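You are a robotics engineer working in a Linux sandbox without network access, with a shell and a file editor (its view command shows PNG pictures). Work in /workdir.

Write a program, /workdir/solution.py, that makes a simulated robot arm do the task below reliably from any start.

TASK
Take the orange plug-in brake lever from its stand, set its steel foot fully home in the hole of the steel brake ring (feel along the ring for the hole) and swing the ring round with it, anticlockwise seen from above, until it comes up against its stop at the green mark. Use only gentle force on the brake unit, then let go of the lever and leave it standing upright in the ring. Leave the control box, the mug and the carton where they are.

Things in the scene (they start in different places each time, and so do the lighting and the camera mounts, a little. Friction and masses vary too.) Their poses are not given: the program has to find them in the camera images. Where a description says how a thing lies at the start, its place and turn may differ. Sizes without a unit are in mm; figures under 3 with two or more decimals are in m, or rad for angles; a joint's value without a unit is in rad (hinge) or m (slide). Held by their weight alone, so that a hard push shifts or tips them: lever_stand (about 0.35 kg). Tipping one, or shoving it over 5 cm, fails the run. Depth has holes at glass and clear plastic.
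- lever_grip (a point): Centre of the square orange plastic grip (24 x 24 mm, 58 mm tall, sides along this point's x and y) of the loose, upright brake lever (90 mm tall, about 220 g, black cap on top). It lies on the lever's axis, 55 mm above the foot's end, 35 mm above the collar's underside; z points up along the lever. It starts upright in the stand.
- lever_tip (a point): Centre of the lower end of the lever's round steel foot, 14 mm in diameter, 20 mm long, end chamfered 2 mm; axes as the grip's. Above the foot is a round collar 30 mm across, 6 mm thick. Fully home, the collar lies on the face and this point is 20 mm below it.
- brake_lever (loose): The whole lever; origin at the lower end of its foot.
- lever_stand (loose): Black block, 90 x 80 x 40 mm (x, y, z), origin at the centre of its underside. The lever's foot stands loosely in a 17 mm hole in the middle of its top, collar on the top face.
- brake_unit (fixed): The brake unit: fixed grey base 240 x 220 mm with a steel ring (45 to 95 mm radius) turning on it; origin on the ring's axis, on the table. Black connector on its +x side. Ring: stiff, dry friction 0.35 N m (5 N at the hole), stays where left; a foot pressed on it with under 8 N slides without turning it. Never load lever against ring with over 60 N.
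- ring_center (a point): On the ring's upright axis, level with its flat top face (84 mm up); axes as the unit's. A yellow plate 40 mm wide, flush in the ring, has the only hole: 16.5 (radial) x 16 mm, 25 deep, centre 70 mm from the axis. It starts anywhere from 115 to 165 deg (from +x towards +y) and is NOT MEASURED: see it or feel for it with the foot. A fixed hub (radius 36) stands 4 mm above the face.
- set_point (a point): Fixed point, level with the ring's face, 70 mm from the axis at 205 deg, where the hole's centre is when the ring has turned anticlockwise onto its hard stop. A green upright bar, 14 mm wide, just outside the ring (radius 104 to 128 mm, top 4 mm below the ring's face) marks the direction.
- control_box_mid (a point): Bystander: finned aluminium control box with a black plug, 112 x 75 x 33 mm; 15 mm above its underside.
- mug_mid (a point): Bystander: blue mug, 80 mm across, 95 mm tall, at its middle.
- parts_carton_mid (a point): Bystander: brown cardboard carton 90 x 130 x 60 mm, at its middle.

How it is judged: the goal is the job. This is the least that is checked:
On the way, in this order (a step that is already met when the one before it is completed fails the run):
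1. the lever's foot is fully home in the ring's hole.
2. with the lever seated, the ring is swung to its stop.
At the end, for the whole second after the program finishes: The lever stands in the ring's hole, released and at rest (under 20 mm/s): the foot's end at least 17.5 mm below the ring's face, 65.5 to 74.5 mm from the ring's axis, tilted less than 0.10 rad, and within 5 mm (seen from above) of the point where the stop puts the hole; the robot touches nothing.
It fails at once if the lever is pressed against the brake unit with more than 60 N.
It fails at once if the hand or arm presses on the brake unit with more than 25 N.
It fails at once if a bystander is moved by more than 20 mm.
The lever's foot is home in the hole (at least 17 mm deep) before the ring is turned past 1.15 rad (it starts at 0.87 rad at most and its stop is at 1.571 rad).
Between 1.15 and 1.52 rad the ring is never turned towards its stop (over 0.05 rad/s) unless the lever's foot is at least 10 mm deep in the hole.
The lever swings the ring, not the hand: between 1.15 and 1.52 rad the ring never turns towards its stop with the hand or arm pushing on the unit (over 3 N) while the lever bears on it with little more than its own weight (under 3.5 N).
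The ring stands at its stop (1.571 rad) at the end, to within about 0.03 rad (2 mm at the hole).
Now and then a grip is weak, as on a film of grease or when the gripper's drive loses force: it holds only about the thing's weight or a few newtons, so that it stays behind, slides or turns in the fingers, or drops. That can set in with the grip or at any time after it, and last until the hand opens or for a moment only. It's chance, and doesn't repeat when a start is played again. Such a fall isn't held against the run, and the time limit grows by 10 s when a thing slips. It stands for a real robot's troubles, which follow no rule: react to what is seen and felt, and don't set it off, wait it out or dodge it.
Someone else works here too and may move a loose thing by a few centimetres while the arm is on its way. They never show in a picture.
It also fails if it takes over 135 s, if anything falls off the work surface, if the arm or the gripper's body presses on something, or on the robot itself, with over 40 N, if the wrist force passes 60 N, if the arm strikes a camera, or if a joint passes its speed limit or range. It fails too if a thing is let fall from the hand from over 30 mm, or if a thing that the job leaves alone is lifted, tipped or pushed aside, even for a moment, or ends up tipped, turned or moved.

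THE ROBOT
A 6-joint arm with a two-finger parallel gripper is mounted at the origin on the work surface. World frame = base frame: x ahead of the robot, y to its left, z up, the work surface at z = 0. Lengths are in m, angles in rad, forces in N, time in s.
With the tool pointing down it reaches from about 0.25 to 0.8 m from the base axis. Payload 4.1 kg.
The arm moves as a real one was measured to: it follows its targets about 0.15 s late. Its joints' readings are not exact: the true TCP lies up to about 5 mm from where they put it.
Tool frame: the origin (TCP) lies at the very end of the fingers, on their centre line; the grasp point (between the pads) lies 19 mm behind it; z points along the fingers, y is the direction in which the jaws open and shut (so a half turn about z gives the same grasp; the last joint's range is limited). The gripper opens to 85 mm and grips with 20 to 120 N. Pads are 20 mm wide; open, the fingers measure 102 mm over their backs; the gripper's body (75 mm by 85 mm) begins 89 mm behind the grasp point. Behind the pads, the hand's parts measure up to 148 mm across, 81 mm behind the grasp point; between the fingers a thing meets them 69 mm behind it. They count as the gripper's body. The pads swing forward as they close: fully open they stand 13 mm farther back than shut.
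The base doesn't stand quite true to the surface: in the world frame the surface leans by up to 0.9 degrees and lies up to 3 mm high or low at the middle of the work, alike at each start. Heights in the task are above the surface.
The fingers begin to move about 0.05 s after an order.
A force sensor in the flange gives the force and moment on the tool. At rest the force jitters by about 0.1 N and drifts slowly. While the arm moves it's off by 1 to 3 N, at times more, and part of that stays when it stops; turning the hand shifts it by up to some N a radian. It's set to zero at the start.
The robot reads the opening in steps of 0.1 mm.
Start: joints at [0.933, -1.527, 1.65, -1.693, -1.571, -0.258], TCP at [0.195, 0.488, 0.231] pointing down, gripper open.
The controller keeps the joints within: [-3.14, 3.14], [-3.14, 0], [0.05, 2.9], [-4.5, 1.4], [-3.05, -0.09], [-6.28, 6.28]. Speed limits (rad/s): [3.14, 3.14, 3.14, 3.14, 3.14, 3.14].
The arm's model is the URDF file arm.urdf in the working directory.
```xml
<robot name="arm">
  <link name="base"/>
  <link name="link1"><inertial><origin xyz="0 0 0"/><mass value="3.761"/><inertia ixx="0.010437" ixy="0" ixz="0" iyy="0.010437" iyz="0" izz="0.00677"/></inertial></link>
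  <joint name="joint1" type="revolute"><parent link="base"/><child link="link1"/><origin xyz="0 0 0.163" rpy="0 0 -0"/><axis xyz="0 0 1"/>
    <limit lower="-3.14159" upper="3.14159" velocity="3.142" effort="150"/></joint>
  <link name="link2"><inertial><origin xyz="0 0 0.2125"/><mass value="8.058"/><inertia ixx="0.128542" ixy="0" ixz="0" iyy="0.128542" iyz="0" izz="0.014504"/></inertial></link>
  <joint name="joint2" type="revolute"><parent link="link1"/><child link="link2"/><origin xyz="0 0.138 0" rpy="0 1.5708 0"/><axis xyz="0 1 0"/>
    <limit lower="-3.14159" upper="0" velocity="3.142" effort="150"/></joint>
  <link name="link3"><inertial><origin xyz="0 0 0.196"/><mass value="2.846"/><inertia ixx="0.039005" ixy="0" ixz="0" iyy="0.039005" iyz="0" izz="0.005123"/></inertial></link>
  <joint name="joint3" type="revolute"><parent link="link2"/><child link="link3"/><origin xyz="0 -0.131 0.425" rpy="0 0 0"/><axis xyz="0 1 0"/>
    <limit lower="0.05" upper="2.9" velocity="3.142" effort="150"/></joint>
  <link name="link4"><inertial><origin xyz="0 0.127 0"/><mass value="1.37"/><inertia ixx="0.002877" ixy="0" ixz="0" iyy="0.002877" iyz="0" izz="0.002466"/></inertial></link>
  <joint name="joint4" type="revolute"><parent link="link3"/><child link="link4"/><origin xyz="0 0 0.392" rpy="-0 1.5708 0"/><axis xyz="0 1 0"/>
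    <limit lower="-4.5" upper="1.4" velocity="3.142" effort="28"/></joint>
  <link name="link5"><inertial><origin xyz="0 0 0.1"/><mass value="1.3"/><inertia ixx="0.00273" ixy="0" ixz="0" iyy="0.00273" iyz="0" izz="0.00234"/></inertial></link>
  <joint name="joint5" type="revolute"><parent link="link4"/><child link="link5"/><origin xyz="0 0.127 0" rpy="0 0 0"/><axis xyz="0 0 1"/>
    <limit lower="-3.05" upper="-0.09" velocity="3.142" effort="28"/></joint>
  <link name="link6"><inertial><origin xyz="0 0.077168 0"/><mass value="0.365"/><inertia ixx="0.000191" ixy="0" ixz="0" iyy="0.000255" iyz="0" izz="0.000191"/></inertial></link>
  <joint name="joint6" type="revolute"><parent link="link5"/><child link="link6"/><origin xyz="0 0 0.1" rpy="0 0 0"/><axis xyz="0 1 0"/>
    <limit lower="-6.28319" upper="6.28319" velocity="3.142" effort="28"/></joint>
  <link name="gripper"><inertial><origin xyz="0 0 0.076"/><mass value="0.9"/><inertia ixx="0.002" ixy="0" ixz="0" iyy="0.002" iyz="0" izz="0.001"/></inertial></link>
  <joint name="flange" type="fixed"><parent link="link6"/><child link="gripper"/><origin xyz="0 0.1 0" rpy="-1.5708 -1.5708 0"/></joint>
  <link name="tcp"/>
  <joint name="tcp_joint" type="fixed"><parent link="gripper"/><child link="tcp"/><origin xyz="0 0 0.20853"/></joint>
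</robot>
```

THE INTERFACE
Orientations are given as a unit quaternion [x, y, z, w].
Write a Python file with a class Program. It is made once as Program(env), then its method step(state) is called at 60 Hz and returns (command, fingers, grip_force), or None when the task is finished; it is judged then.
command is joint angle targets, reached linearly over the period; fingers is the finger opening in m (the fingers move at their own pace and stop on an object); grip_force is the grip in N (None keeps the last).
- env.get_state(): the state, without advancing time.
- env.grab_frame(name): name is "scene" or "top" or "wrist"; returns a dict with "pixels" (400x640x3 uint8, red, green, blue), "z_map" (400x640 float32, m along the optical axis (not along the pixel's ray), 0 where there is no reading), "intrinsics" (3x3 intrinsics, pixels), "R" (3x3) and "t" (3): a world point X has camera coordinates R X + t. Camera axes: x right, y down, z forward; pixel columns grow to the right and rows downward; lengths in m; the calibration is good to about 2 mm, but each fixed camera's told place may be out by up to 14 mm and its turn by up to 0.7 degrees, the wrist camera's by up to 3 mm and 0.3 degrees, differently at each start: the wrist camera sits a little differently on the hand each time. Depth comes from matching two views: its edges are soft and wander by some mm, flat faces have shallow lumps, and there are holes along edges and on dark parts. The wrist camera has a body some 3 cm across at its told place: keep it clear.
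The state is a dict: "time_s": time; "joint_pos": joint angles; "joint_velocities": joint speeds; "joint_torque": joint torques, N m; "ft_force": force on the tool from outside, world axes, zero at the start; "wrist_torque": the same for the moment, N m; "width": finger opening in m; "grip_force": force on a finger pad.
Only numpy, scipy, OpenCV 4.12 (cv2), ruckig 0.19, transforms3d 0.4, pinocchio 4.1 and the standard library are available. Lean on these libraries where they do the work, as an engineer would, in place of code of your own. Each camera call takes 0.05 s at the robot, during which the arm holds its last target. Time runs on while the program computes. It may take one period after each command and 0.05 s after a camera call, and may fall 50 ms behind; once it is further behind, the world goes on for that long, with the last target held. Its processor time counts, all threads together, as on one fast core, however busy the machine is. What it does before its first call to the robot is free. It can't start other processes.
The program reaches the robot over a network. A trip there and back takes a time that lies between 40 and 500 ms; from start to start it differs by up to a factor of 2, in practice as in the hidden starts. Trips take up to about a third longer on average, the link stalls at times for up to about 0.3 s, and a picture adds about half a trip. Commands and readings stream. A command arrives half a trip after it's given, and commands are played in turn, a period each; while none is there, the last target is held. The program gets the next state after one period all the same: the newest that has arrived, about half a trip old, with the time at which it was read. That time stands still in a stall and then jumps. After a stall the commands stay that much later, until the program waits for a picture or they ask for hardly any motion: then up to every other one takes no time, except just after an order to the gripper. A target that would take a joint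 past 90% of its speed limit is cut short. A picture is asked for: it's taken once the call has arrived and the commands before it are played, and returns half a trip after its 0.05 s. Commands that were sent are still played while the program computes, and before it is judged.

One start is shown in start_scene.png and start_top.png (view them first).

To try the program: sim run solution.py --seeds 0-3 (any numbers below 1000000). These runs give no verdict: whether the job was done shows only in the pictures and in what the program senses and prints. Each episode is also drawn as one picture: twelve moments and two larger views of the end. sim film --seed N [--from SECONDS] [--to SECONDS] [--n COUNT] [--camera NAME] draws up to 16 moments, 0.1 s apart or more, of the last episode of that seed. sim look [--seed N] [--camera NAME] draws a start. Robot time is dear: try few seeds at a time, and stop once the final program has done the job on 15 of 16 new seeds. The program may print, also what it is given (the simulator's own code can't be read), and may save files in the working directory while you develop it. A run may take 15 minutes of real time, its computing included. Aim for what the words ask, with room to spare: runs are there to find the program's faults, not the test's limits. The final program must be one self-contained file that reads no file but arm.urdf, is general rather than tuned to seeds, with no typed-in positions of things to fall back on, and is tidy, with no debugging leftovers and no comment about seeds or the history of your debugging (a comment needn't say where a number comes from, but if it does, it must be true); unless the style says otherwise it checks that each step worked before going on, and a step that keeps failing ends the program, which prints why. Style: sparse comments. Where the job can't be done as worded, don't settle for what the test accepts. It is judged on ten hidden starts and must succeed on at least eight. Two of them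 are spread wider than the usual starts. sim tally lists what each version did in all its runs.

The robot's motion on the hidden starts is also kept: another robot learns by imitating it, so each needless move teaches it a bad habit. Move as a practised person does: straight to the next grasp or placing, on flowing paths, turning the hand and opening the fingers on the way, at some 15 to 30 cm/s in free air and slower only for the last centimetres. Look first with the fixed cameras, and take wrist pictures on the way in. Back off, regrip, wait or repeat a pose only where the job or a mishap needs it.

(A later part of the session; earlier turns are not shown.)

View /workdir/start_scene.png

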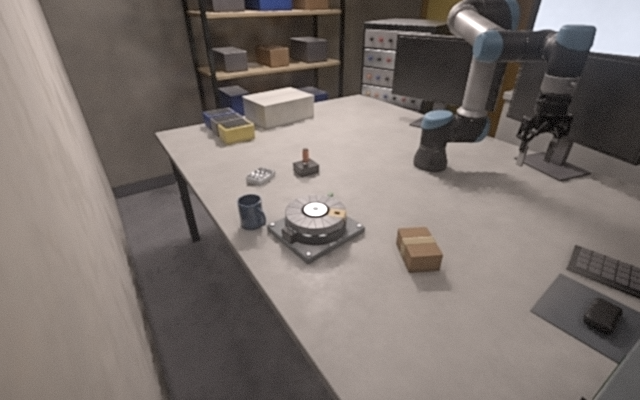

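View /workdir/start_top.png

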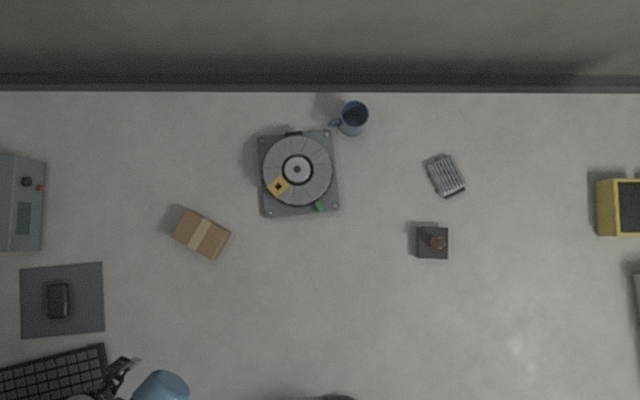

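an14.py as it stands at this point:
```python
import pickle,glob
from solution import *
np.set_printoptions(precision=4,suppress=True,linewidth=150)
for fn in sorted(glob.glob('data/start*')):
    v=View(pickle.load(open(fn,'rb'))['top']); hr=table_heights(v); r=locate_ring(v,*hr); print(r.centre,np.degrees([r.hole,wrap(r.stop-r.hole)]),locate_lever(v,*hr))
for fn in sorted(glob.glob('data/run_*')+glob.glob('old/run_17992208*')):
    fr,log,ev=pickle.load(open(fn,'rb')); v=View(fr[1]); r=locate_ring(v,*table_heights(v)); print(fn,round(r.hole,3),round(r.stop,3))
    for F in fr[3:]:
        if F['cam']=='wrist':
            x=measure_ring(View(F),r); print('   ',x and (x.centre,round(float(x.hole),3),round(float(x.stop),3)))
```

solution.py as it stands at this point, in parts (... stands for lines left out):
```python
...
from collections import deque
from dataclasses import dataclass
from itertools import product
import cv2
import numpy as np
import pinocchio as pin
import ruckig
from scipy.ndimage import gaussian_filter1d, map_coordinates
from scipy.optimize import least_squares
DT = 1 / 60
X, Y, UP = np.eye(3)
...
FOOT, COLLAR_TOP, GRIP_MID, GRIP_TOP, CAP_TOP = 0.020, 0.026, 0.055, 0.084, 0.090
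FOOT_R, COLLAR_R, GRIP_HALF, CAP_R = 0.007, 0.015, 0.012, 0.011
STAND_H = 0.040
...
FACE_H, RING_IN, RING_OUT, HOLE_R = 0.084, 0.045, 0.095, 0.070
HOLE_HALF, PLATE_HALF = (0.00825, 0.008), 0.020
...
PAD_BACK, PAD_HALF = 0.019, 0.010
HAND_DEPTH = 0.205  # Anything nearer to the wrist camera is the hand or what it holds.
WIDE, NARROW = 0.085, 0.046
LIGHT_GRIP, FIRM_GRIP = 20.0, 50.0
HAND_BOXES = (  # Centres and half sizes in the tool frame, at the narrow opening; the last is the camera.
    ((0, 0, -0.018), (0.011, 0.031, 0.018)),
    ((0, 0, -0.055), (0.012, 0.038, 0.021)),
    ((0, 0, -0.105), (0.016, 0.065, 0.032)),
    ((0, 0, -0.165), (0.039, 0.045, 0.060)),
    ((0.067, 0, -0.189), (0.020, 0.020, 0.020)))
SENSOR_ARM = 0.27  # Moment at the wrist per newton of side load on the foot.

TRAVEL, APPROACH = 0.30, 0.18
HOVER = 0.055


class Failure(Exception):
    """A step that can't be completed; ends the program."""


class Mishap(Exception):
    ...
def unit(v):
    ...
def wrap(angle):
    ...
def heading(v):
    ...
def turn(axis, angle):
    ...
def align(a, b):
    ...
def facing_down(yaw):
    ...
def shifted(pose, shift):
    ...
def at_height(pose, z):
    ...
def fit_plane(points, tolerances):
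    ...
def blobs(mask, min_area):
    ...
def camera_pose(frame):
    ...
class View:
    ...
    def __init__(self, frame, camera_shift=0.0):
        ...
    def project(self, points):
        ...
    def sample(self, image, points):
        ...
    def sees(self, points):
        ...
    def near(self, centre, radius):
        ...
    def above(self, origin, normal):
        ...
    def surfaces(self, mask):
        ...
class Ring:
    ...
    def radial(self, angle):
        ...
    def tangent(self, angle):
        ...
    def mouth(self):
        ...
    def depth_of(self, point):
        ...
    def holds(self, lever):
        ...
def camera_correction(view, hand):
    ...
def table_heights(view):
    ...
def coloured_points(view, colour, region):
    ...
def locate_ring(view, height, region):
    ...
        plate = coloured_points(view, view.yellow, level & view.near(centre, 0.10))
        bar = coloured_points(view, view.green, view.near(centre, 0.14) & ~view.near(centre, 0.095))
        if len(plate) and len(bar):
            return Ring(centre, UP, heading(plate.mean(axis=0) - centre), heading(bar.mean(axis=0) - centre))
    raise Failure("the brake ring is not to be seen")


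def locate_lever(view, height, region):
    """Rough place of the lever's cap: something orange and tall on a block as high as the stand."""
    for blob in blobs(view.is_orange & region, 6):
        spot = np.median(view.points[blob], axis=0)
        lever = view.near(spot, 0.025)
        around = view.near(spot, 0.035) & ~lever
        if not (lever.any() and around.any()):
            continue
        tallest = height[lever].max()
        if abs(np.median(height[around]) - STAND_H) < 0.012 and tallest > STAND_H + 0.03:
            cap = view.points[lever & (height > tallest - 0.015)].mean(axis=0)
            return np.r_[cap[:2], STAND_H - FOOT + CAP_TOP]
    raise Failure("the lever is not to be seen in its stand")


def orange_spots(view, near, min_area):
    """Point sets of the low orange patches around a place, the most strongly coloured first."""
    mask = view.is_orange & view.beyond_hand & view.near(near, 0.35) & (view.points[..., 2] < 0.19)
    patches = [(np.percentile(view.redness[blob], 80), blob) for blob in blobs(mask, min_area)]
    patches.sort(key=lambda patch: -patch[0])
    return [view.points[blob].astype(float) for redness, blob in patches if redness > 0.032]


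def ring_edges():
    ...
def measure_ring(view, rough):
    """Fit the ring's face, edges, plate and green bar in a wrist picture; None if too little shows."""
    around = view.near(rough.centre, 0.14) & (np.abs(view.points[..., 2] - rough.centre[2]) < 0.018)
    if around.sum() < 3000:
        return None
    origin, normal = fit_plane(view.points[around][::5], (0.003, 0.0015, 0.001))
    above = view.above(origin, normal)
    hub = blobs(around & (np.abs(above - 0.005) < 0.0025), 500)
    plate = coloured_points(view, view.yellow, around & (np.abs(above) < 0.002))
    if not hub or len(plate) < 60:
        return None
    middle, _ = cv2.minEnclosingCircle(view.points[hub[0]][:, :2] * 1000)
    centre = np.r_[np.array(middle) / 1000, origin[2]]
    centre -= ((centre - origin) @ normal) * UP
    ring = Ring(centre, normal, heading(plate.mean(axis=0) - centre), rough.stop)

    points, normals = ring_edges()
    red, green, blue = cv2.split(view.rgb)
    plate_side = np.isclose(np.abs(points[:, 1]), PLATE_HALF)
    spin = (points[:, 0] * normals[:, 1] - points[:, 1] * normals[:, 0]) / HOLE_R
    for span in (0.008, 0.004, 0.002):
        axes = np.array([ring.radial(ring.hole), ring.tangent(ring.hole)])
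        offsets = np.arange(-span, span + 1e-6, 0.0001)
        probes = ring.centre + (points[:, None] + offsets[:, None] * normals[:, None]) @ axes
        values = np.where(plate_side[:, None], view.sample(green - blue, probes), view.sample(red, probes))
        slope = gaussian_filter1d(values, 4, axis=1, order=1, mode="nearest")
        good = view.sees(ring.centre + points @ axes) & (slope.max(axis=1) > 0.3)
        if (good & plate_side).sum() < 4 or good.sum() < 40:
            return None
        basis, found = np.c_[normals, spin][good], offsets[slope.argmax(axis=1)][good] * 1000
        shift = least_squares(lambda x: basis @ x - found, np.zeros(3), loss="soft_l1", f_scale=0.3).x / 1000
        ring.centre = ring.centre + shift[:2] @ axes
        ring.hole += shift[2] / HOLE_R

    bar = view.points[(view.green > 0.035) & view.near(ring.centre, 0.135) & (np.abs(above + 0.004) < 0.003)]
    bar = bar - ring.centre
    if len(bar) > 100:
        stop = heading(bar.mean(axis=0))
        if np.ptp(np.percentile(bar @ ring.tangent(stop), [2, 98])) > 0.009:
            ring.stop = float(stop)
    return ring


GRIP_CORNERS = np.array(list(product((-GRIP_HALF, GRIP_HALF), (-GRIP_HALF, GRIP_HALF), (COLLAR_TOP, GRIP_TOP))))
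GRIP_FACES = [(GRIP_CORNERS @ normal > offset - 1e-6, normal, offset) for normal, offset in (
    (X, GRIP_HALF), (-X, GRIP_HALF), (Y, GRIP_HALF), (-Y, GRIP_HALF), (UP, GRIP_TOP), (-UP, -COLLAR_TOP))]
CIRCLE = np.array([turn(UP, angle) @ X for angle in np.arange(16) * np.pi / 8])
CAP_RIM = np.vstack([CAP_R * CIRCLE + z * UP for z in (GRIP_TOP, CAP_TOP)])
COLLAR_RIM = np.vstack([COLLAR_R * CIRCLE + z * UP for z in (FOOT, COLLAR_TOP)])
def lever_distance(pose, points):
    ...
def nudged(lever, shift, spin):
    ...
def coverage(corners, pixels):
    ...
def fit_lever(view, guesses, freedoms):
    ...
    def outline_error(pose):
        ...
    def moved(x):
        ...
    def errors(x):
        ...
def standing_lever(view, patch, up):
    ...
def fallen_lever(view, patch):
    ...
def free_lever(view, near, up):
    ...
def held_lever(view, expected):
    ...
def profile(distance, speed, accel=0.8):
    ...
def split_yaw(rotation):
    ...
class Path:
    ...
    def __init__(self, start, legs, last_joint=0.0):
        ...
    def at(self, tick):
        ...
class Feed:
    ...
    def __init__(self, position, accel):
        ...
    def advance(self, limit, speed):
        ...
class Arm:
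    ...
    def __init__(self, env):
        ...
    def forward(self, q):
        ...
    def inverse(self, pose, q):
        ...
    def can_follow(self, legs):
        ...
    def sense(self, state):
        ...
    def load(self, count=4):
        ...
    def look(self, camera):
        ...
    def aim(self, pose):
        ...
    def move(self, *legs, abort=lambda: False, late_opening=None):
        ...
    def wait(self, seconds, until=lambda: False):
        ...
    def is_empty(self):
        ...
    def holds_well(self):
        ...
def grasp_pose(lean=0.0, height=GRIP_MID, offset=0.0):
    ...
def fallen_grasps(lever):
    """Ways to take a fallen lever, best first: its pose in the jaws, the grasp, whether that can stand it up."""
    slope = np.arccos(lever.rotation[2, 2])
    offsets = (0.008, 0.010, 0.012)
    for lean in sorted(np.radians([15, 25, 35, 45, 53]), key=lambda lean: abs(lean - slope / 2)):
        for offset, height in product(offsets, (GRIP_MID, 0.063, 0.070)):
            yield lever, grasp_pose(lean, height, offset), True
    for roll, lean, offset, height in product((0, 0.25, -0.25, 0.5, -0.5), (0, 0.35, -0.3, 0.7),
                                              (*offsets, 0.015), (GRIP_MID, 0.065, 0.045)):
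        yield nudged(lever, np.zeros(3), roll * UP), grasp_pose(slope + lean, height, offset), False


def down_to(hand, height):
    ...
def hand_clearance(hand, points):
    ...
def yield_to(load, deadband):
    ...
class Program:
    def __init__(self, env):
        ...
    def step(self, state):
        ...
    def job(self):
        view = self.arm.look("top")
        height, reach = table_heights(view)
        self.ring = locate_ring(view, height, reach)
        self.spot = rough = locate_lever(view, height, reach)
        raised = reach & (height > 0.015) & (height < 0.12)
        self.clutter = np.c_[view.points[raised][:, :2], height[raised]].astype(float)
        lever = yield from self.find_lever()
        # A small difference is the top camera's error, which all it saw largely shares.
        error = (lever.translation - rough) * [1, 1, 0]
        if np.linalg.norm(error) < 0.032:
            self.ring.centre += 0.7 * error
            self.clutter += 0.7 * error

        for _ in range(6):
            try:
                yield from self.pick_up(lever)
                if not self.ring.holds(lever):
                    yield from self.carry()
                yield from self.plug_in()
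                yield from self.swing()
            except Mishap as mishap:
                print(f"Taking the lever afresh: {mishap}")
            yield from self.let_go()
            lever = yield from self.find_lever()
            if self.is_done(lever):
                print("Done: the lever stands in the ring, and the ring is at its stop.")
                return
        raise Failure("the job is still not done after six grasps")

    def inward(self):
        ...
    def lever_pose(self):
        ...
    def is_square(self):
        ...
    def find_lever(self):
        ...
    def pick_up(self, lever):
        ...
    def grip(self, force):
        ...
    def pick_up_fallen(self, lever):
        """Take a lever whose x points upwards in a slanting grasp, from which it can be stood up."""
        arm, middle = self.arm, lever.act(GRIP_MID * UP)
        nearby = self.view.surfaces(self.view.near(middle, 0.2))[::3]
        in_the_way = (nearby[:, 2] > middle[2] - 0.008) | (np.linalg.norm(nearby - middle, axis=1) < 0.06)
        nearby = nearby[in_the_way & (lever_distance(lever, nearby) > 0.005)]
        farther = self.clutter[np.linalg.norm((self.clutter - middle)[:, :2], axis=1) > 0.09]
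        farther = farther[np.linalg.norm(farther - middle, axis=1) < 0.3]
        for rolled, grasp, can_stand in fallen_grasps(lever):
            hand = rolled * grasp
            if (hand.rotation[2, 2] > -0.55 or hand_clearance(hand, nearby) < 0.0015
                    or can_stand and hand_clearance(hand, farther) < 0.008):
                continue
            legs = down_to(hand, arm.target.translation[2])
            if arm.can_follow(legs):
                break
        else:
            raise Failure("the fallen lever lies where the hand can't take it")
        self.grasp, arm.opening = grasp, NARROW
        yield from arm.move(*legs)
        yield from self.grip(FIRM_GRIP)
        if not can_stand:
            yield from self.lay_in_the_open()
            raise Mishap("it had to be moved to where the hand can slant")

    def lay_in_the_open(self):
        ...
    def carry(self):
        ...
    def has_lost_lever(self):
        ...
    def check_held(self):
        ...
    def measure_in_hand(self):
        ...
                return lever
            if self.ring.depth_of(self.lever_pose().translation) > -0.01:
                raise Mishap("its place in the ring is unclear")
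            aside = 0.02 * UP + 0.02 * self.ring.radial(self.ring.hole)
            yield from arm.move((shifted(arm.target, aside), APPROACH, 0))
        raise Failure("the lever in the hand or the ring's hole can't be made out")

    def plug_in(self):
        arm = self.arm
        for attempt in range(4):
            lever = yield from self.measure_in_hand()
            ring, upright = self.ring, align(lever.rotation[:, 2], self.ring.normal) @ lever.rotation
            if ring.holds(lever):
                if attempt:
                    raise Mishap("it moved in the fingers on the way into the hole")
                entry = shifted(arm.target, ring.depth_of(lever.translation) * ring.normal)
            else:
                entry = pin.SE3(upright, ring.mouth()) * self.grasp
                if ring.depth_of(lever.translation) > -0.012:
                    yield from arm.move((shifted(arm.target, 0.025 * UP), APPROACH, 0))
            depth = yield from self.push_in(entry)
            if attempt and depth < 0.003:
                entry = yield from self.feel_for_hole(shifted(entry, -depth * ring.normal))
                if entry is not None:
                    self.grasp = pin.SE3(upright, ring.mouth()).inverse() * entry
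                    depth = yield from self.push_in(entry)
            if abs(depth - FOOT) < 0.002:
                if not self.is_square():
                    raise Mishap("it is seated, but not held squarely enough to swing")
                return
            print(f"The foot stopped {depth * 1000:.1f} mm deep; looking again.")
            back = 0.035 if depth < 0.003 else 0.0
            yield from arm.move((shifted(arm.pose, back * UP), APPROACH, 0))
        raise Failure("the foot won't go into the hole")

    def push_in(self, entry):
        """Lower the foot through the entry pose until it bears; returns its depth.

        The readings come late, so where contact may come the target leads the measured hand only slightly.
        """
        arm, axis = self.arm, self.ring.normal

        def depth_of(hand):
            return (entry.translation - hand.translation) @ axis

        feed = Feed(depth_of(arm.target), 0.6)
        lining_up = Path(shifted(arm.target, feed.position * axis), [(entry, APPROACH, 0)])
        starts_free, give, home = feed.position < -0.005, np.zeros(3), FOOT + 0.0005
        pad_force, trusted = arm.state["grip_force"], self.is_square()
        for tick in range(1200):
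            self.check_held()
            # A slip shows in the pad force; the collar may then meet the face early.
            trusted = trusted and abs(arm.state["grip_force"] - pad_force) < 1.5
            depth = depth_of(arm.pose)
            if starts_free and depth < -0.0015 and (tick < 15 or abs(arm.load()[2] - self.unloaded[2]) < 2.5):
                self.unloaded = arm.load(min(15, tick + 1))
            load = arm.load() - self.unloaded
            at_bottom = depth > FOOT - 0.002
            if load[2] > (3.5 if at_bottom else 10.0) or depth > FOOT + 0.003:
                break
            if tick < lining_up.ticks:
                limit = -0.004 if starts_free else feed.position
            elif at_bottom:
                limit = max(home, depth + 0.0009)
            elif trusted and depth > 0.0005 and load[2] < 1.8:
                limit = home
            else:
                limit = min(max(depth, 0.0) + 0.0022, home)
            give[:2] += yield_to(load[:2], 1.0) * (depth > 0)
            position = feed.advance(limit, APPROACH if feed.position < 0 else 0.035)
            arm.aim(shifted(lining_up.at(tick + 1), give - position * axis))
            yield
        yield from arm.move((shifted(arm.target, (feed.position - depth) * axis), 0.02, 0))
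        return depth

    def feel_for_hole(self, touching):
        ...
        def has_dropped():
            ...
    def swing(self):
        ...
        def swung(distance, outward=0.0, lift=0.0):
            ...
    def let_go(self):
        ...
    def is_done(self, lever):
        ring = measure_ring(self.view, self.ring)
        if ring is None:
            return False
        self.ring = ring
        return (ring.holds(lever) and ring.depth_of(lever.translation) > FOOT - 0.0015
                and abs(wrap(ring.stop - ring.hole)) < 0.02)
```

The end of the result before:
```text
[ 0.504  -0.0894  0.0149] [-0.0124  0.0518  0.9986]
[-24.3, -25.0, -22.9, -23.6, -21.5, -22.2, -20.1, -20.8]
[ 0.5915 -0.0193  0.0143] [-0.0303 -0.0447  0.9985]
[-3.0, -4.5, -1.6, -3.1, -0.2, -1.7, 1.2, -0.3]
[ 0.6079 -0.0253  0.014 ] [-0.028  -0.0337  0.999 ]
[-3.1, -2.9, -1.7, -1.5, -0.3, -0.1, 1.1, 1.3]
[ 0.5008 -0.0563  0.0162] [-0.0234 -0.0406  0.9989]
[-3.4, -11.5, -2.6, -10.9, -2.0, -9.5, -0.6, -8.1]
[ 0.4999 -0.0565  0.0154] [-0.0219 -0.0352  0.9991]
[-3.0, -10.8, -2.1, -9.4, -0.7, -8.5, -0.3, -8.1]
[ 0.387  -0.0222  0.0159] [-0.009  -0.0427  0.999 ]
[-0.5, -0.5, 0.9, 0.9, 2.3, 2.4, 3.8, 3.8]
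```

```bash
cd /workdir; python - <<'E'
s=open('solution.py').read()
def rep(a,b):
    global s
    assert s.count(a)==1,a
    s=s.replace(a,b)
rep("offsets = (0.008, 0.010, 0.012)","offsets = (0.009, 0.012, 0.014, 0.016)")
rep("(*offsets, 0.015), (GRIP","offsets, (GRIP")
rep("hand_clearance(hand, nearby) < 0.0015","hand_clearance(hand, nearby) < 0.001")
open('solution.py','w').write(s)
E
mv data/run_* old/; (cat solution.py devtail.py; echo "LO,HI=60,140"; cat inj_drop.py) > dev_drop.py; sim run dev_drop.py --seeds 9,13-17 | grep -v "check False\|grip lean 0\|drawn"
```

```text
seed 9: ran (53.33 s, 1.78 s of it while the program computed)
  peaks (forces smoothed over 0.04 s; joint_speed as a share of its limit): {'wrist_N': 11.69, 'joint_speed': 0.61}
  printed:
    drop at tick 130
    3.8 find_lever [ 0.456  -0.2139  0.0184] axis [0. 0. 1.] off [-13.6772 -15.3845]
    8.3 measure_in_hand grasp [-9.0584  0.7445 51.4004] tilt -1.3 cam [ 0.7643 -0.9791] ring [0.5892 0.1336 0.0838] swing 46
    Taking the lever afresh: it slipped out of the fingers
    11.9 find_lever [0.5249 0.2206 0.0328] axis [-0.3599  0.9046 -0.2285] off [ 9.7311 77.2353]
    15.6 grip lean 103 [-9.4975  0.     59.3407] 0.022770000000000002
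    Taking the lever afresh: it had to be moved to where the hand can slant
    21.1 find_lever [0.4006 0.2533 0.0177] axis [-0.6325  0.7728 -0.0517] off [ 35.1335 -42.2348]
    24.8 grip lean 45 [-1.435  0.    41.565] 0.022770000000000002
    Taking the lever afresh: it slipped out of the fingers
    28.2 find_lever [0.4011 0.2525 0.0173] axis [-0.6258  0.7787 -0.0447] off [ 26.7711 -32.8194]
    32.2 grip lean 45 [-1.435  0.    41.565] 0.022770000000000002
    34.7 measure_in_hand grasp [-2.655  -0.2034 39.2959] tilt 45.0 cam [ 0.7643 -0.9791] ring [0.5892 0.1336 0.0837] swing 47
    42.0 push_in 19.56 peak [6.1 0.9 9. ] past stop -57.1
    Taking the lever afresh: it is seated, but not held squarely enough to swing
    44.1 find_lever [0.5213 0.1446 0.064 ] axis [0.0034 0.0024 1.    ] off [ 3.6431 -1.3243]
    46.1 measure_in_hand grasp [ 0.6177 -0.0394 35.9424] tilt -0.0 cam [ 0.7643 -0.9791] ring [0.589  0.1338 0.0839] swing 46
    46.9 push_in 19.35 peak [1.9 1.9 4.2] past stop -56.2
    49.6 swing None peak [8.9 9.7 4.8] past stop 1.4
    51.2 find_lever [0.5335 0.0923 0.0636] axis [0.001  0.0021 1.    ] off [0.3712 0.579 ]
    51.2 check True depth 19.8 r 69.6 ang -0.0048
    Done: the lever stands in the ring, and the ring is at its stop.
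    data/run_1799221927.529.pkl
seed 13: ran (76.03 s, 1.89 s of it while the program computed)
  peaks (forces smoothed over 0.04 s; joint_speed as a share of its limit): {'wrist_N': 10.3, 'joint_speed': 0.64}
  printed:
    drop at tick 102
    4.0 find_lever [ 0.4905 -0.1276  0.0198] axis [0. 0. 1.] off [ -8.8122 -19.1736]
    Taking the lever afresh: it slipped out of the fingers
    14.4 find_lever [0.4823 0.3067 0.0181] axis [ 0.8779 -0.4767 -0.0453] off [-92.309  154.4048]
    20.4 grip lean 93 [-9.9805  0.     45.8607] 0.02178
    Taking the lever afresh: it had to be moved to where the hand can slant
    32.4 find_lever [0.407  0.3446 0.0181] axis [ 0.5477 -0.8358 -0.0381] off [-30.4256  45.3304]
    38.6 grip lean 45 [-1.435  0.    41.565] 0.022770000000000002
    42.0 measure_in_hand grasp [ 0.5253 -0.2041 44.0615] tilt 45.0 cam [ 0.7325 -1.3017] ring [0.632  0.1084 0.0841] swing 54
    51.1 push_in 19.76 peak [4.6 4.2 8.4] past stop -65.6
    Taking the lever afresh: it is seated, but not held squarely enough to swing
    53.3 find_lever [0.577  0.1503 0.0651] axis [0.0075 0.0046 1.    ] off [-0.2621 -0.7709]
    55.6 measure_in_hand grasp [ 0.7593 -0.007  36.1067] tilt -0.0 cam [ 0.7325 -1.3017] ring [0.6317 0.1094 0.085 ] swing 53
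    61.6 push_in 23.02 peak [1.8 3.  2.9] past stop -64.8
    The foot stopped 23.0 mm deep; looking again.
    61.7 measure_in_hand grasp [ 0.7957  0.0311 32.3613] tilt -0.0 cam [ 0.7325 -1.3017] ring [0.6318 0.1094 0.085 ] swing 53
    Taking the lever afresh: it moved in the fingers on the way into the hole
    64.2 find_lever [0.5773 0.1501 0.0651] axis [0.0031 0.004  1.    ] off [-0.1979 -0.9423]
    66.8 measure_in_hand grasp [ 1.0121  0.0268 36.2848] tilt -0.0 cam [ 0.7325 -1.3017] ring [0.6317 0.1094 0.085 ] swing 53
    68.3 push_in 19.54 peak [1.6 1.8 6.6] past stop -64.7
    71.9 swing None peak [ 5.5 11.9  8.7] past stop 1.9
    73.6 find_lever [0.5653 0.09   0.0648] axis [0.0032 0.0039 1.    ] off [0.658  0.4486]
    73.6 check True depth 19.9 r 69.9 ang 0.0000
    Done: the lever stands in the ring, and the ring is at its stop.
    data/run_1799221973.215.pkl
seed 14: ran (41.16 s, 1.01 s of it while the program computed)
  peaks (forces smoothed over 0.04 s; joint_speed as a share of its limit): {'wrist_N': 14.75, 'joint_speed': 0.49}
  printed:
    drop at tick 67
    4.3 find_lever [ 0.6485 -0.1603  0.0175] axis [0. 0. 1.] off [  1.8582 -18.0188]
    Taking the lever afresh: it slipped out of the fingers
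    11.2 find_lever [ 0.623  -0.0885  0.0141] axis [-0.2341  0.9708 -0.0526] off [ -3.4439 -40.8173]
    15.8 grip lean 53 [-3.1741  0.     43.5655] 0.02178
    18.3 measure_in_hand grasp [-2.0125 -0.316  41.3714] tilt 53.0 cam [ 2.2679 -0.4662] ring [0.6536 0.1715 0.0823] swing 58
    26.9 push_in 18.63 peak [ 6.4  5.6 10.9] past stop -70.4
    Taking the lever afresh: it is seated, but not held squarely enough to swing
    29.3 find_lever [0.5887 0.192  0.0638] axis [0.0067 0.0015 1.    ] off [ 3.2243 -2.2987]
    31.8 measure_in_hand grasp [ 0.7475 -0.0055 35.893 ] tilt 0.0 cam [ 2.2679 -0.4662] ring [0.6553 0.1715 0.0836] swing 56
    33.4 push_in 19.35 peak [2.2 0.3 7.5] past stop -69.0
    37.2 swing None peak [9.1 9.9 9.5] past stop 0.9
    38.7 find_lever [0.6007 0.1272 0.0633] axis [ 0.0015 -0.0003  1.    ] off [-0.5439  0.1393]
    38.7 check True depth 19.5 r 70.3 ang -0.0023
    Done: the lever stands in the ring, and the ring is at its stop.
    data/run_1799221885.977.pkl
seed 15: ran (48.92 s, 1.19 s of it while the program computed)
  peaks (forces smoothed over 0.04 s; joint_speed as a share of its limit): {'wrist_N': 12.33, 'joint_speed': 0.5}
  printed:
    drop at tick 80
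    4.0 find_lever [ 0.4791 -0.2184  0.0193] axis [0. 0. 1.] off [  0.5352 -10.8057]
    Taking the lever afresh: it slipped out of the fingers
    10.9 find_lever [ 0.4552 -0.1034  0.016 ] axis [-0.7473  0.6635 -0.0356] off [-20.5485 -67.0081]
    14.6 grip lean 92 [-6.988   0.     55.6757] 0.022770000000000002
    Taking the lever afresh: it had to be moved to where the hand can slant
    20.9 find_lever [ 0.3211 -0.2114  0.0156] axis [ 0.4138  0.9093 -0.0439] off [-22.6768 -49.5146]
    25.1 grip lean 45 [-1.435  0.    49.565] 0.022770000000000002
    27.8 measure_in_hand grasp [-1.8955 -0.2597 47.8132] tilt 45.0 cam [0.3591 2.9456] ring [0.5228 0.0826 0.0838] swing 53
    36.2 push_in 19.65 peak [ 6.7  4.9 12.1] past stop -64.2
    Taking the lever afresh: it is seated, but not held squarely enough to swing
    38.5 find_lever [0.473  0.1322 0.0654] axis [ 0.0105 -0.0032  0.9999] off [ 0.5467 -1.2864]
    40.7 measure_in_hand grasp [-0.4402  0.061  35.9894] tilt -0.0 cam [0.3591 2.9456] ring [0.5231 0.0824 0.0848] swing 52
    41.6 push_in 19.36 peak [1.1 1.1 4.3] past stop -63.3
    44.9 swing None peak [ 5.6 13.6  3.2] past stop 1.9
    46.5 find_lever [0.4533 0.0739 0.0652] axis [ 0.0064 -0.0043  1.    ] off [-0.4373  0.6017]
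    46.5 check True depth 19.7 r 69.6 ang -0.0010
    Done: the lever stands in the ring, and the ring is at its stop.
    data/run_1799221902.129.pkl
seed 16: ran (58.58 s, 1.87 s of it while the program computed)
  peaks (forces smoothed over 0.04 s; joint_speed as a share of its limit): {'wrist_N': 10.59, 'joint_speed': 0.62}
  printed:
    drop at tick 129
    3.9 find_lever [ 0.4405 -0.217   0.0193] axis [0. 0. 1.] off [9.0964 0.6875]
    8.2 measure_in_hand grasp [ 2.5301 -1.2001 91.6169] tilt -0.1 cam [2.2489 0.789 ] ring [ 0.648  -0.0073  0.0842] swing 83
    Taking the lever afresh: it slipped out of the fingers
    10.9 find_lever [0.6647 0.0369 0.1756] axis [-0.456   0.1893 -0.8696] off [ 53.1752 -18.5941]
    13.6 grip lean 150 [-0.3811  0.     71.5226] 0.02288
    Taking the lever afresh: it had to be moved to where the hand can slant
    19.4 find_lever [0.431  0.0762 0.0163] axis [ 0.1378 -0.9896 -0.0424] off [-8.645  58.6482]
    24.9 grip lean 45 [-1.435  0.    41.565] 0.022770000000000002
    27.4 measure_in_hand grasp [ 0.3963  0.1194 43.414 ] tilt 45.0 cam [2.2489 0.789 ] ring [ 0.6511 -0.006   0.0855] swing 82
    34.7 push_in 19.59 peak [4.4 3.8 8.4] past stop -100.3
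    Taking the lever afresh: it is seated, but not held squarely enough to swing
    37.7 find_lever [0.6191 0.0551 0.0646] axis [-0.0008  0.0037  1.    ] off [-1.4464 -2.3027]
    39.8 measure_in_hand grasp [ 0.9893  0.2807 36.0688] tilt -0.0 cam [2.2489 0.789 ] ring [ 0.6485 -0.0068  0.0843] swing 83
    43.9 push_in 23.01 peak [0.4 0.3 0.3] past stop -100.9
    The foot stopped 23.0 mm deep; looking again.
    44.0 measure_in_hand grasp [ 0.8526  0.308  32.3702] tilt -0.0 cam [2.2489 0.789 ] ring [ 0.6485 -0.0067  0.0843] swing 82
    Taking the lever afresh: it moved in the fingers on the way into the hole
    46.7 find_lever [0.6176 0.0546 0.0646] axis [0.0066 0.0006 1.    ] off [-1.3496 -0.6917]
    48.8 measure_in_hand grasp [ 0.9289  0.3108 36.3154] tilt -0.0 cam [2.2489 0.789 ] ring [ 0.6485 -0.0069  0.0842] swing 83
    49.6 push_in 19.45 peak [0.2 0.5 3.7] past stop -100.8
    54.9 swing None peak [ 6.6 10.8  4.1] past stop 2.3
    56.5 find_lever [ 0.5829 -0.0301  0.0641] axis [0.0068 0.0007 1.    ] off [0.2122 0.6835]
    56.5 check True depth 19.8 r 69.2 ang 0.0047
    Done: the lever stands in the ring, and the ring is at its stop.
    data/run_1799222050.109.pkl
seed 17: ran (55.58 s, 1.81 s of it while the program computed)
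  peaks (forces smoothed over 0.04 s; joint_speed as a share of its limit): {'wrist_N': 17.37, 'joint_speed': 0.71}
  printed:
    drop at tick 100
    3.7 find_lever [ 0.4588 -0.1188  0.0194] axis [0. 0. 1.] off [ 12.5701 -16.6745]
    8.2 measure_in_hand grasp [18.5218  3.3441 66.5302] tilt 27.5 cam [-0.7749  0.8081] ring [0.5289 0.0882 0.0845] swing 44
    Taking the lever afresh: it slipped out of the fingers
    12.2 find_lever [0.3707 0.2954 0.0178] axis [ 0.3781 -0.9246 -0.0452] off [-82.8495 173.3713]
    17.5 grip lean 93 [-4.9806  0.     55.8581] 0.02178
    Taking the lever afresh: it had to be moved to where the hand can slant
    27.5 find_lever [0.3259 0.1751 0.0177] axis [ 0.2304  0.9722 -0.0415] off [-12.457  -56.3598]
    31.9 grip lean 45 [-1.435  0.    41.565] 0.022770000000000002
    34.7 measure_in_hand grasp [-2.0614 -0.1859 38.0336] tilt 45.0 cam [-0.7749  0.8081] ring [0.5292 0.0884 0.0836] swing 45
    43.0 push_in 19.13 peak [ 8.6  4.2 13.7] past stop -54.5
    Taking the lever afresh: it is seated, but not held squarely enough to swing
    45.2 find_lever [0.4656 0.1165 0.0651] axis [0.0092 0.0053 0.9999] off [ 1.8591 -1.6853]
    47.4 measure_in_hand grasp [ 0.337   0.0805 35.9668] tilt 0.0 cam [-0.7749  0.8081] ring [0.5292 0.0887 0.0847] swing 44
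    48.3 push_in 19.31 peak [0.8 2.2 3.9] past stop -53.7
    51.5 swing None peak [ 5.8 12.6  3.7] past stop 2.0
    53.2 find_lever [0.4634 0.0644 0.0647] axis [0.0056 0.0029 1.    ] off [-0.2535  0.3822]
    53.2 check True depth 19.7 r 70.5 ang 0.0032
    Done: the lever stands in the ring, and the ring is at its stop.
    data/run_1799222037.002.pkl
6 run
```

```bash
cd /workdir; python - <<'E'
s=open('solution.py').read()
def rep(a,b):
    global s
    assert s.count(a)==1,a
    s=s.replace(a,b)
def cut(a,b,new):
    global s
    i=s.index(a); j=s.index(b,i); s=s[:i]+new+s[j:]
cut("def locate_lever","def orange_spots",'''def locate_lever(view, height, region):
    """Rough place of the lever's cap: the reddest slim, tall thing on a block as high as the stand."""
    tall = region & (height > STAND_H + 0.03) & (height < 0.13)
    found = []
    for blob in blobs(view.is_orange & region, 10)[:3] + blobs(tall, 15):
        spot = np.median(view.points[blob], axis=0)
        lever = view.near(spot, 0.025)
        around = view.near(spot, 0.035) & ~lever
        if (lever & tall).any() and around.any() and abs(np.median(height[around]) - STAND_H) < 0.012:
            cap = view.points[lever & tall & (height > height[lever & tall].max() - 0.015)].mean(axis=0)
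            found.append((np.percentile(view.redness[lever], 80), np.r_[cap[:2], STAND_H - FOOT + CAP_TOP]))
    if not found:
        raise Failure("the lever is not to be seen in its stand")
    return max(found, key=lambda option: option[0])[1]


''')
rep('''        ring.hole += shift[2] / HOLE_R
''','''        ring.hole += shift[2] / HOLE_R
    if np.median(np.abs(found)) > 0.7:
        return None
''')
cut("    def plug_in(self)","    def push_in",'''    def plug_in(self):
        """Set the foot home and leave the lever held so that it can be swung."""
        arm, misses = self.arm, 0
        for _ in range(5):
            lever = yield from self.measure_in_hand()
            ring, upright = self.ring, align(lever.rotation[:, 2], self.ring.normal) @ lever.rotation
            depth = ring.depth_of(lever.translation)
            if not ring.holds(lever):
                entry = pin.SE3(upright, ring.mouth()) * self.grasp
                if depth > -0.012:
                    yield from arm.move((shifted(arm.target, 0.025 * UP), APPROACH, 0))
                depth = yield from self.push_in(entry)
            elif depth < FOOT - 0.0007:
                entry = shifted(arm.target, depth * ring.normal)
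                depth = yield from self.push_in(entry)
            if misses and depth < 0.003:
                entry = yield from self.feel_for_hole(shifted(entry, -depth * ring.normal))
                if entry is not None:
                    self.grasp = pin.SE3(upright, ring.mouth()).inverse() * entry
                    depth = yield from self.push_in(entry)
            if abs(depth - FOOT) < SEAT_TOLERANCE:
                if not self.is_square():
                    raise Mishap("it is seated, but not held squarely enough to swing")
                return
            print(f"The foot did not seat as expected ({depth * 1000:.1f} mm down); looking again.")
            if depth < 0.003:
                misses += 1
                yield from arm.move((shifted(arm.pose, 0.035 * UP), APPROACH, 0))
            elif ring.holds((yield from self.measure_in_hand())):
                if not self.is_square():
                    raise Mishap("it moved in the fingers on the way into the hole")
                yield from self.let_go()
                yield from self.grip(LIGHT_GRIP)
        raise Failure("the foot won't go into the hole")

''')
rep("HOVER = 0.055","HOVER = 0.058\nSEAT_TOLERANCE = 0.0018")
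rep("at_bottom = depth > FOOT - 0.002","at_bottom = depth > FOOT - SEAT_TOLERANCE")
rep("or depth > FOOT + 0.003:","or depth > FOOT + SEAT_TOLERANCE:")
rep('arm.state["grip_force"], self.is_square()','arm.state["grip_force"], self.is_square() and arm.holds_well()')
rep("max(depth, 0.0) + 0.0022, home)","max(depth, 0.0) + 0.0025, home)")
rep('''        ring = measure_ring(self.view, self.ring)
        if ring is None:
''','''        on_ring = np.linalg.norm((lever.translation - self.ring.centre)[:2]) < RING_OUT
        ring = measure_ring(self.view, self.ring) if on_ring else None
        if ring is None:
''')
rep("        for _ in range(6):\n            try:","        for _ in range(9):\n            try:")
rep("after six grasps","after nine grasps")
open('solution.py','w').write(s)
E
python an14.py | head -6; python - <<'E'
import pickle,glob,sys
sys.path.insert(0,'/workdir')
from solution import *
n=bad=0
for fn in sorted(glob.glob('/workdir/data/run_*')+glob.glob('/workdir/old/run_1799221*')):
    fr,log,ev=pickle.load(open(fn,'rb')); v=View(fr[1]); hr=table_heights(v); r=locate_ring(v,*hr); print(locate_lever(v,*hr).round(3),end=' ')
    for F in fr[3:]:
        if F['phase']=='measure_in_hand':
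            n+=1; bad+=measure_ring(View(F),r) is None
print(n,bad)
E
mv data/run_* old/; cat solution.py devtail.py > dev.py; sim run dev.py --seeds 20-27 | grep -v "grip lean 0\|drawn"
```

```text
[0.591  0.2195 0.084 ] [-178.3467   42.0535] [ 0.6112 -0.2022  0.11  ]
[0.6524 0.1074 0.084 ] [112.1851  78.6447] [ 0.4829 -0.0972  0.11  ]
[0.5872 0.1586 0.084 ] [162.2103  47.0811] [ 0.5311 -0.2629  0.11  ]
[0.5917 0.0246 0.084 ] [124.5535  62.076 ] [ 0.5452 -0.2615  0.11  ]
[0.57   0.0512 0.084 ] [138.2985  59.8258] [ 0.5202 -0.3443  0.11  ]
[0.6903 0.112  0.084 ] [119.2586  68.4671] [ 0.4658 -0.2213  0.11  ]
[ 0.647 -0.142  0.11 ] [ 0.479 -0.208  0.11 ] [ 0.47  -0.199  0.11 ] [ 0.499 -0.108  0.11 ] [ 0.446 -0.102  0.11 ] [ 0.431 -0.218  0.11 ] [ 0.508 -0.184  0.11 ] [ 0.47  -0.199  0.11 ] [ 0.507 -0.323  0.11 ] [ 0.577 -0.18   0.11 ] [ 0.47  -0.199  0.11 ] [ 0.507 -0.323  0.11 ] [ 0.569 -0.332  0.11 ] [ 0.508 -0.184  0.11 ] [ 0.465 -0.232  0.11 ] [ 0.443 -0.163  0.11 ] [ 0.47  -0.199  0.11 ] [ 0.508 -0.184  0.11 ] 42 0
seed 20: ran (24.81 s, 0.51 s of it while the program computed)
  peaks (forces smoothed over 0.04 s; joint_speed as a share of its limit): {'wrist_N': 10.76, 'joint_speed': 0.31}
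  printed:
    4.2 find_lever [ 0.4313 -0.2959  0.0191] axis [0. 0. 1.] off [-0.4947  5.5979]
    Taking the lever afresh: it slipped out of the fingers
    9.5 find_lever [ 0.4312 -0.2968  0.0193] axis [0. 0. 1.] off [-0.2336 -0.681 ]
    9.5 check False depth 64.7 r 450.9 ang -0.9834
    14.6 measure_in_hand grasp [-0.22    0.1378 36.6325] tilt -0.0 cam [0.6714 0.0638] ring [0.5889 0.1272 0.0851] swing 55
    18.0 push_in 19.93 peak [1.2 0.1 6.4] past stop -67.2
    21.2 swing None peak [ 6.2 11.6  6.6] past stop 1.6
    22.6 find_lever [0.5253 0.0962 0.065 ] axis [ 0.0056 -0.0027  1.    ] off [-1.0547  0.3127]
    22.6 check True depth 20.2 r 70.2 ang 0.0025
    Done: the lever stands in the ring, and the ring is at its stop.
    data/run_1799222201.194.pkl
seed 21: ran (19.46 s, 0.52 s of it while the program computed)
  peaks (forces smoothed over 0.04 s; joint_speed as a share of its limit): {'wrist_N': 12.15, 'joint_speed': 0.31}
  printed:
    4.2 find_lever [ 0.5978 -0.1783  0.0179] axis [0. 0. 1.] off [ -8.9995 -18.7242]
    8.7 measure_in_hand grasp [ 1.4529 -0.1453 35.9813] tilt -0.0 cam [-0.0198  0.1588] ring [0.5601 0.0236 0.0831] swing 77
    12.4 push_in 19.4 peak [ 2.6  0.2 10.4] past stop -94.0
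    15.7 swing None peak [ 7.4 13.9  9.4] past stop 0.7
    17.3 find_lever [0.4906 0.0127 0.063 ] axis [0.0068 0.0015 1.    ] off [-0.3951 -0.1696]
    17.3 check True depth 19.7 r 71.3 ang 0.0043
    Done: the lever stands in the ring, and the ring is at its stop.
    data/run_1799222176.051.pkl
seed 22: ran (19.37 s, 0.71 s of it while the program computed)
  peaks (forces smoothed over 0.04 s; joint_speed as a share of its limit): {'wrist_N': 10.53, 'joint_speed': 0.32}
  printed:
    4.1 find_lever [ 0.5398 -0.1547  0.0177] axis [0. 0. 1.] off [ 6.8651 -3.4804]
    8.8 measure_in_hand grasp [ 0.3763 -0.1127 36.5326] tilt -0.0 cam [ 1.3898 -0.135 ] ring [0.4903 0.0672 0.0833] swing 56
    12.6 push_in 20.23 peak [1.3 0.1 5.7] past stop -68.9
    15.6 swing None peak [ 6.6 11.1 12.3] past stop 1.1
    17.1 find_lever [0.4304 0.0308 0.0631] axis [0.004  0.0019 1.    ] off [-0.3093  0.2063]
    17.1 check True depth 20.0 r 70.2 ang 0.0005
    Done: the lever stands in the ring, and the ring is at its stop.
    data/run_1799222180.859.pkl
seed 23: ran (18.57 s, 0.63 s of it while the program computed)
  peaks (forces smoothed over 0.04 s; joint_speed as a share of its limit): {'wrist_N': 10.09, 'joint_speed': 0.34}
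  printed:
    3.9 find_lever [ 0.6108 -0.1066  0.0201] axis [0. 0. 1.] off [2.0428 4.1194]
    8.5 measure_in_hand grasp [-0.1182 -0.0499 35.9615] tilt -0.0 cam [ 1.2148 -0.2002] ring [0.6165 0.1846 0.086 ] swing 43
    12.0 push_in 19.57 peak [2.  0.3 8.9] past stop -52.7
    14.9 swing None peak [ 5.1 12.3  6.9] past stop 1.3
    16.5 find_lever [0.5466 0.1721 0.0663] axis [ 0.0067 -0.0004  1.    ] off [-0.9699 -0.381 ]
    16.5 check True depth 19.7 r 71.1 ang 0.0003
    Done: the lever stands in the ring, and the ring is at its stop.
    data/run_1799222171.233.pkl
seed 24: ran (19.81 s, 0.71 s of it while the program computed)
  peaks (forces smoothed over 0.04 s; joint_speed as a share of its limit): {'wrist_N': 11.45, 'joint_speed': 0.31}
  printed:
    4.1 find_lever [ 0.5598 -0.2645  0.016 ] axis [0. 0. 1.] off [  9.1099 -25.2873]
    9.2 measure_in_hand grasp [ 1.2484 -0.0474 35.941 ] tilt -0.0 cam [-1.6668  2.5183] ring [0.5226 0.1297 0.0828] swing 87
    12.7 push_in 19.67 peak [ 2.3  0.3 10. ] past stop -106.2
    16.0 swing None peak [ 6.5 12.6  4.8] past stop 0.8
    17.5 find_lever [0.4595 0.0998 0.0624] axis [ 0.001  -0.0005  1.    ] off [0.0857 0.1258]
    17.5 check True depth 19.7 r 69.6 ang -0.0019
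    Done: the lever stands in the ring, and the ring is at its stop.
    data/run_1799222209.801.pkl
seed 25: ran (18.72 s, 0.36 s of it while the program computed)
  peaks (forces smoothed over 0.04 s; joint_speed as a share of its limit): {'wrist_N': 10.46, 'joint_speed': 0.31}
  printed:
    4.0 find_lever [ 0.3933 -0.202   0.0184] axis [0. 0. 1.] off [ 7.6215 -3.4808]
    8.3 measure_in_hand grasp [ 0.0875  0.0067 36.381 ] tilt -0.0 cam [1.7833 2.1614] ring [ 0.6179 -0.0817  0.0827] swing 64
    12.0 push_in 19.92 peak [1.3 0.3 6.9] past stop -78.7
    15.1 swing None peak [ 5.8 11.7  7.8] past stop 1.2
    16.6 find_lever [ 0.5514 -0.1053  0.0625] axis [ 0.0024 -0.0002  1.    ] off [-0.6473  0.2164]
    16.6 check True depth 20.0 r 70.1 ang -0.0023
    Done: the lever stands in the ring, and the ring is at its stop.
    data/run_1799222217.761.pkl
seed 26: ran (18.57 s, 0.35 s of it while the program computed)
  peaks (forces smoothed over 0.04 s; joint_speed as a share of its limit): {'wrist_N': 11.57, 'joint_speed': 0.3}
  printed:
    4.1 find_lever [ 0.5077 -0.2294  0.0175] axis [0. 0. 1.] off [ 16.7173 -12.1835]
    8.7 measure_in_hand grasp [ 0.5378  0.0971 35.8847] tilt -0.0 cam [3.4051 0.8359] ring [0.6642 0.1093 0.0828] swing 43
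    11.9 push_in 19.34 peak [1.7 0.1 7.9] past stop -52.3
    15.0 swing None peak [ 9.4  9.6 10.1] past stop 1.6
    16.5 find_lever [0.6056 0.0703 0.0631] axis [ 0.0059 -0.0018  1.    ] off [-0.845  0.581]
    16.5 check True depth 19.8 r 69.8 ang 0.0015
    Done: the lever stands in the ring, and the ring is at its stop.
    data/run_1799222222.490.pkl
seed 27: ran (17.72 s, 0.45 s of it while the program computed)
  peaks (forces smoothed over 0.04 s; joint_speed as a share of its limit): {'wrist_N': 9.62, 'joint_speed': 0.3}
  printed:
    3.9 find_lever [ 0.4637 -0.2112  0.0173] axis [0. 0. 1.] off [-9.2573 -1.9488]
    8.1 measure_in_hand grasp [ 0.5907  0.009  40.573 ] tilt 0.0 cam [ 0.2269 -1.5026] ring [ 0.679  -0.045   0.0819] swing 51
    11.5 push_in 20.09 peak [0.6 1.  5.1] past stop -62.8
    14.2 swing None peak [ 5.4 11.2  5. ] past stop 0.9
    15.7 find_lever [ 0.6118 -0.0675  0.0617] axis [0.0063 0.0042 1.    ] off [-0.6528 -0.6448]
    15.7 check True depth 20.1 r 71.4 ang -0.0001
    Done: the lever stands in the ring, and the ring is at its stop.
    data/run_1799222241.299.pkl
8 run
```

```bash
cd /workdir; cat > inj_move.py <<'E'

_ll=locate_lever
def locate_lever(*a):
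    p=_ll(*a); k=int(abs(p[0])*1e4)%4; ang=ANG[k]; print('shift dir',ang); return p+0.055*np.array([np.cos(ang),np.sin(ang),0])
E
cat > inj_late.py <<'E'

_Dev=Program
class Program(_Dev):
    k=0
    def pick_up(s,lever):
        s.k+=1
        if s.k==1:
            side=max([nudged(lever,np.zeros(3),q*np.pi/2*UP) for q in range(4)],key=lambda x:x.rotation[:,0]@s.arm.target.rotation[:,0]); lever=shifted(lever,side.rotation@np.array(OFF))
        yield from _Dev.pick_up(s,lever)
E
mv data/run_* old/
(cat solution.py devtail.py; echo "ANG=[2.4,-0.7,0.4,-1.9]"; cat inj_move.py) > dev_move.py; sim run dev_move.py --seeds 30-32 | grep -v "drawn"
(cat solution.py devtail.py; echo "OFF=(0.015,0.02,0)"; cat inj_late.py) > dev_late.py; sim run dev_late.py --seeds 33 | grep -v "drawn"
```

```text
seed 30: ran (19.7 s, 0.35 s of it while the program computed)
  peaks (forces smoothed over 0.04 s; joint_speed as a share of its limit): {'wrist_N': 11.85, 'joint_speed': 0.31}
  printed:
    shift dir 2.4
    4.1 find_lever [ 0.5193 -0.2651  0.0162] axis [0. 0. 1.] off [ 48.6223 -40.5302]
    6.7 grip lean 0 [ 0.  0. 36.] 0.02343
    9.1 measure_in_hand grasp [ 1.0913  0.1986 36.2566] tilt -0.0 cam [2.1387 0.2111] ring [0.5532 0.0281 0.082 ] swing 69
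    12.9 push_in 19.91 peak [1.8 0.1 8.1] past stop -83.8
    16.1 swing None peak [ 7.1 11.9  6.6] past stop 1.0
    17.5 find_lever [ 0.4917 -0.0052  0.0615] axis [ 0.0009 -0.0004  1.    ] off [-0.2765  0.6424]
    17.5 check True depth 20.0 r 69.8 ang -0.0049
    Done: the lever stands in the ring, and the ring is at its stop.
    data/run_1799222304.172.pkl
seed 31: ran (18.77 s, 0.33 s of it while the program computed)
  peaks (forces smoothed over 0.04 s; joint_speed as a share of its limit): {'wrist_N': 10.06, 'joint_speed': 0.31}
  printed:
    shift dir -0.7
    4.1 find_lever [ 0.5954 -0.1859  0.0178] axis [0. 0. 1.] off [-56.4081  24.5004]
    6.3 grip lean 0 [ 0.  0. 36.] 0.02343
    8.7 measure_in_hand grasp [-0.2138  0.1871 36.1811] tilt -0.0 cam [-0.7443 -1.8823] ring [0.6253 0.0965 0.0835] swing 57
    12.0 push_in 19.79 peak [1.5 0.5 8. ] past stop -69.9
    15.3 swing None peak [ 5.4 11.7 10. ] past stop 1.3
    16.8 find_lever [0.5614 0.0675 0.0632] axis [0.0069 0.0031 1.    ] off [-0.2053 -0.1831]
    16.8 check True depth 19.9 r 71.1 ang -0.0008
    Done: the lever stands in the ring, and the ring is at its stop.
    data/run_1799222301.125.pkl
seed 32: ran (20.26 s, 0.42 s of it while the program computed)
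  peaks (forces smoothed over 0.04 s; joint_speed as a share of its limit): {'wrist_N': 10.16, 'joint_speed': 0.3}
  printed:
    shift dir -1.9
    4.1 find_lever [ 0.5196 -0.1563  0.018 ] axis [0. 0. 1.] off [19.8649 23.2497]
    6.5 grip lean 0 [ 0.  0. 36.] 0.02343
    9.1 measure_in_hand grasp [ 0.3708  0.1701 35.648 ] tilt -0.0 cam [0.7238 0.7519] ring [0.6566 0.1307 0.084 ] swing 50
    13.0 push_in 19.6 peak [1.3 0.4 7.3] past stop -60.6
    16.4 swing None peak [ 4.7 11.9  8.3] past stop 1.9
    18.0 find_lever [0.5898 0.1088 0.0638] axis [ 0.003  -0.0022  1.    ] off [-0.4334  0.2299]
    18.0 check True depth 19.6 r 70.9 ang -0.0028
    Done: the lever stands in the ring, and the ring is at its stop.
    data/run_1799222306.273.pkl
3 run
seed 33: ran (32.31 s, 1.42 s of it while the program computed)
  peaks (forces smoothed over 0.04 s; joint_speed as a share of its limit): {'wrist_N': 24.38, 'joint_speed': 0.31}
  printed:
    4.1 find_lever [ 0.619  -0.1654  0.0163] axis [0. 0. 1.] off [ 3.7122 -7.8928]
    6.3 grip lean 0 [ 0.  0. 36.] 0.023540000000000002
    8.7 measure_in_hand grasp [ 0.8779  0.1032 25.7901] tilt 11.2 cam [-1.9678  0.1212] ring [0.5212 0.1007 0.0822] swing 44
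    11.8 push_in -6.07 peak [ 4.4  1.2 28.7] past stop -53.2
    The foot did not seat as expected (-6.1 mm down); looking again.
    12.3 measure_in_hand grasp [21.5043  2.0181 36.0708] tilt -5.0 cam [-1.9678  0.1212] ring [0.5209 0.1007 0.0822] swing 44
    20.4 push_in 19.24 peak [0.8 1.2 9.6] past stop -53.5
    Taking the lever afresh: it is seated, but not held squarely enough to swing
    22.0 find_lever [0.4585 0.1339 0.0626] axis [0.0045 0.0006 1.    ] off [-20.9836   7.972 ]
    22.0 check False depth 19.5 r 71.1 ang -0.7650
    24.2 grip lean 0 [ 0.  0. 36.] 0.02343
    24.2 measure_in_hand grasp [ 0.4928  0.0252 35.9463] tilt -0.0 cam [-1.9678  0.1212] ring [0.5216 0.1006 0.0824] swing 44
    28.3 swing None peak [ 4.9 14.3  7.7] past stop 1.7
    29.9 find_lever [0.453  0.0819 0.0622] axis [ 0.0026 -0.0006  1.    ] off [-1.2183  0.3168]
    29.9 check True depth 19.7 r 71.1 ang 0.0026
    Done: the lever stands in the ring, and the ring is at its stop.
    data/run_1799222407.061.pkl
1 run
```

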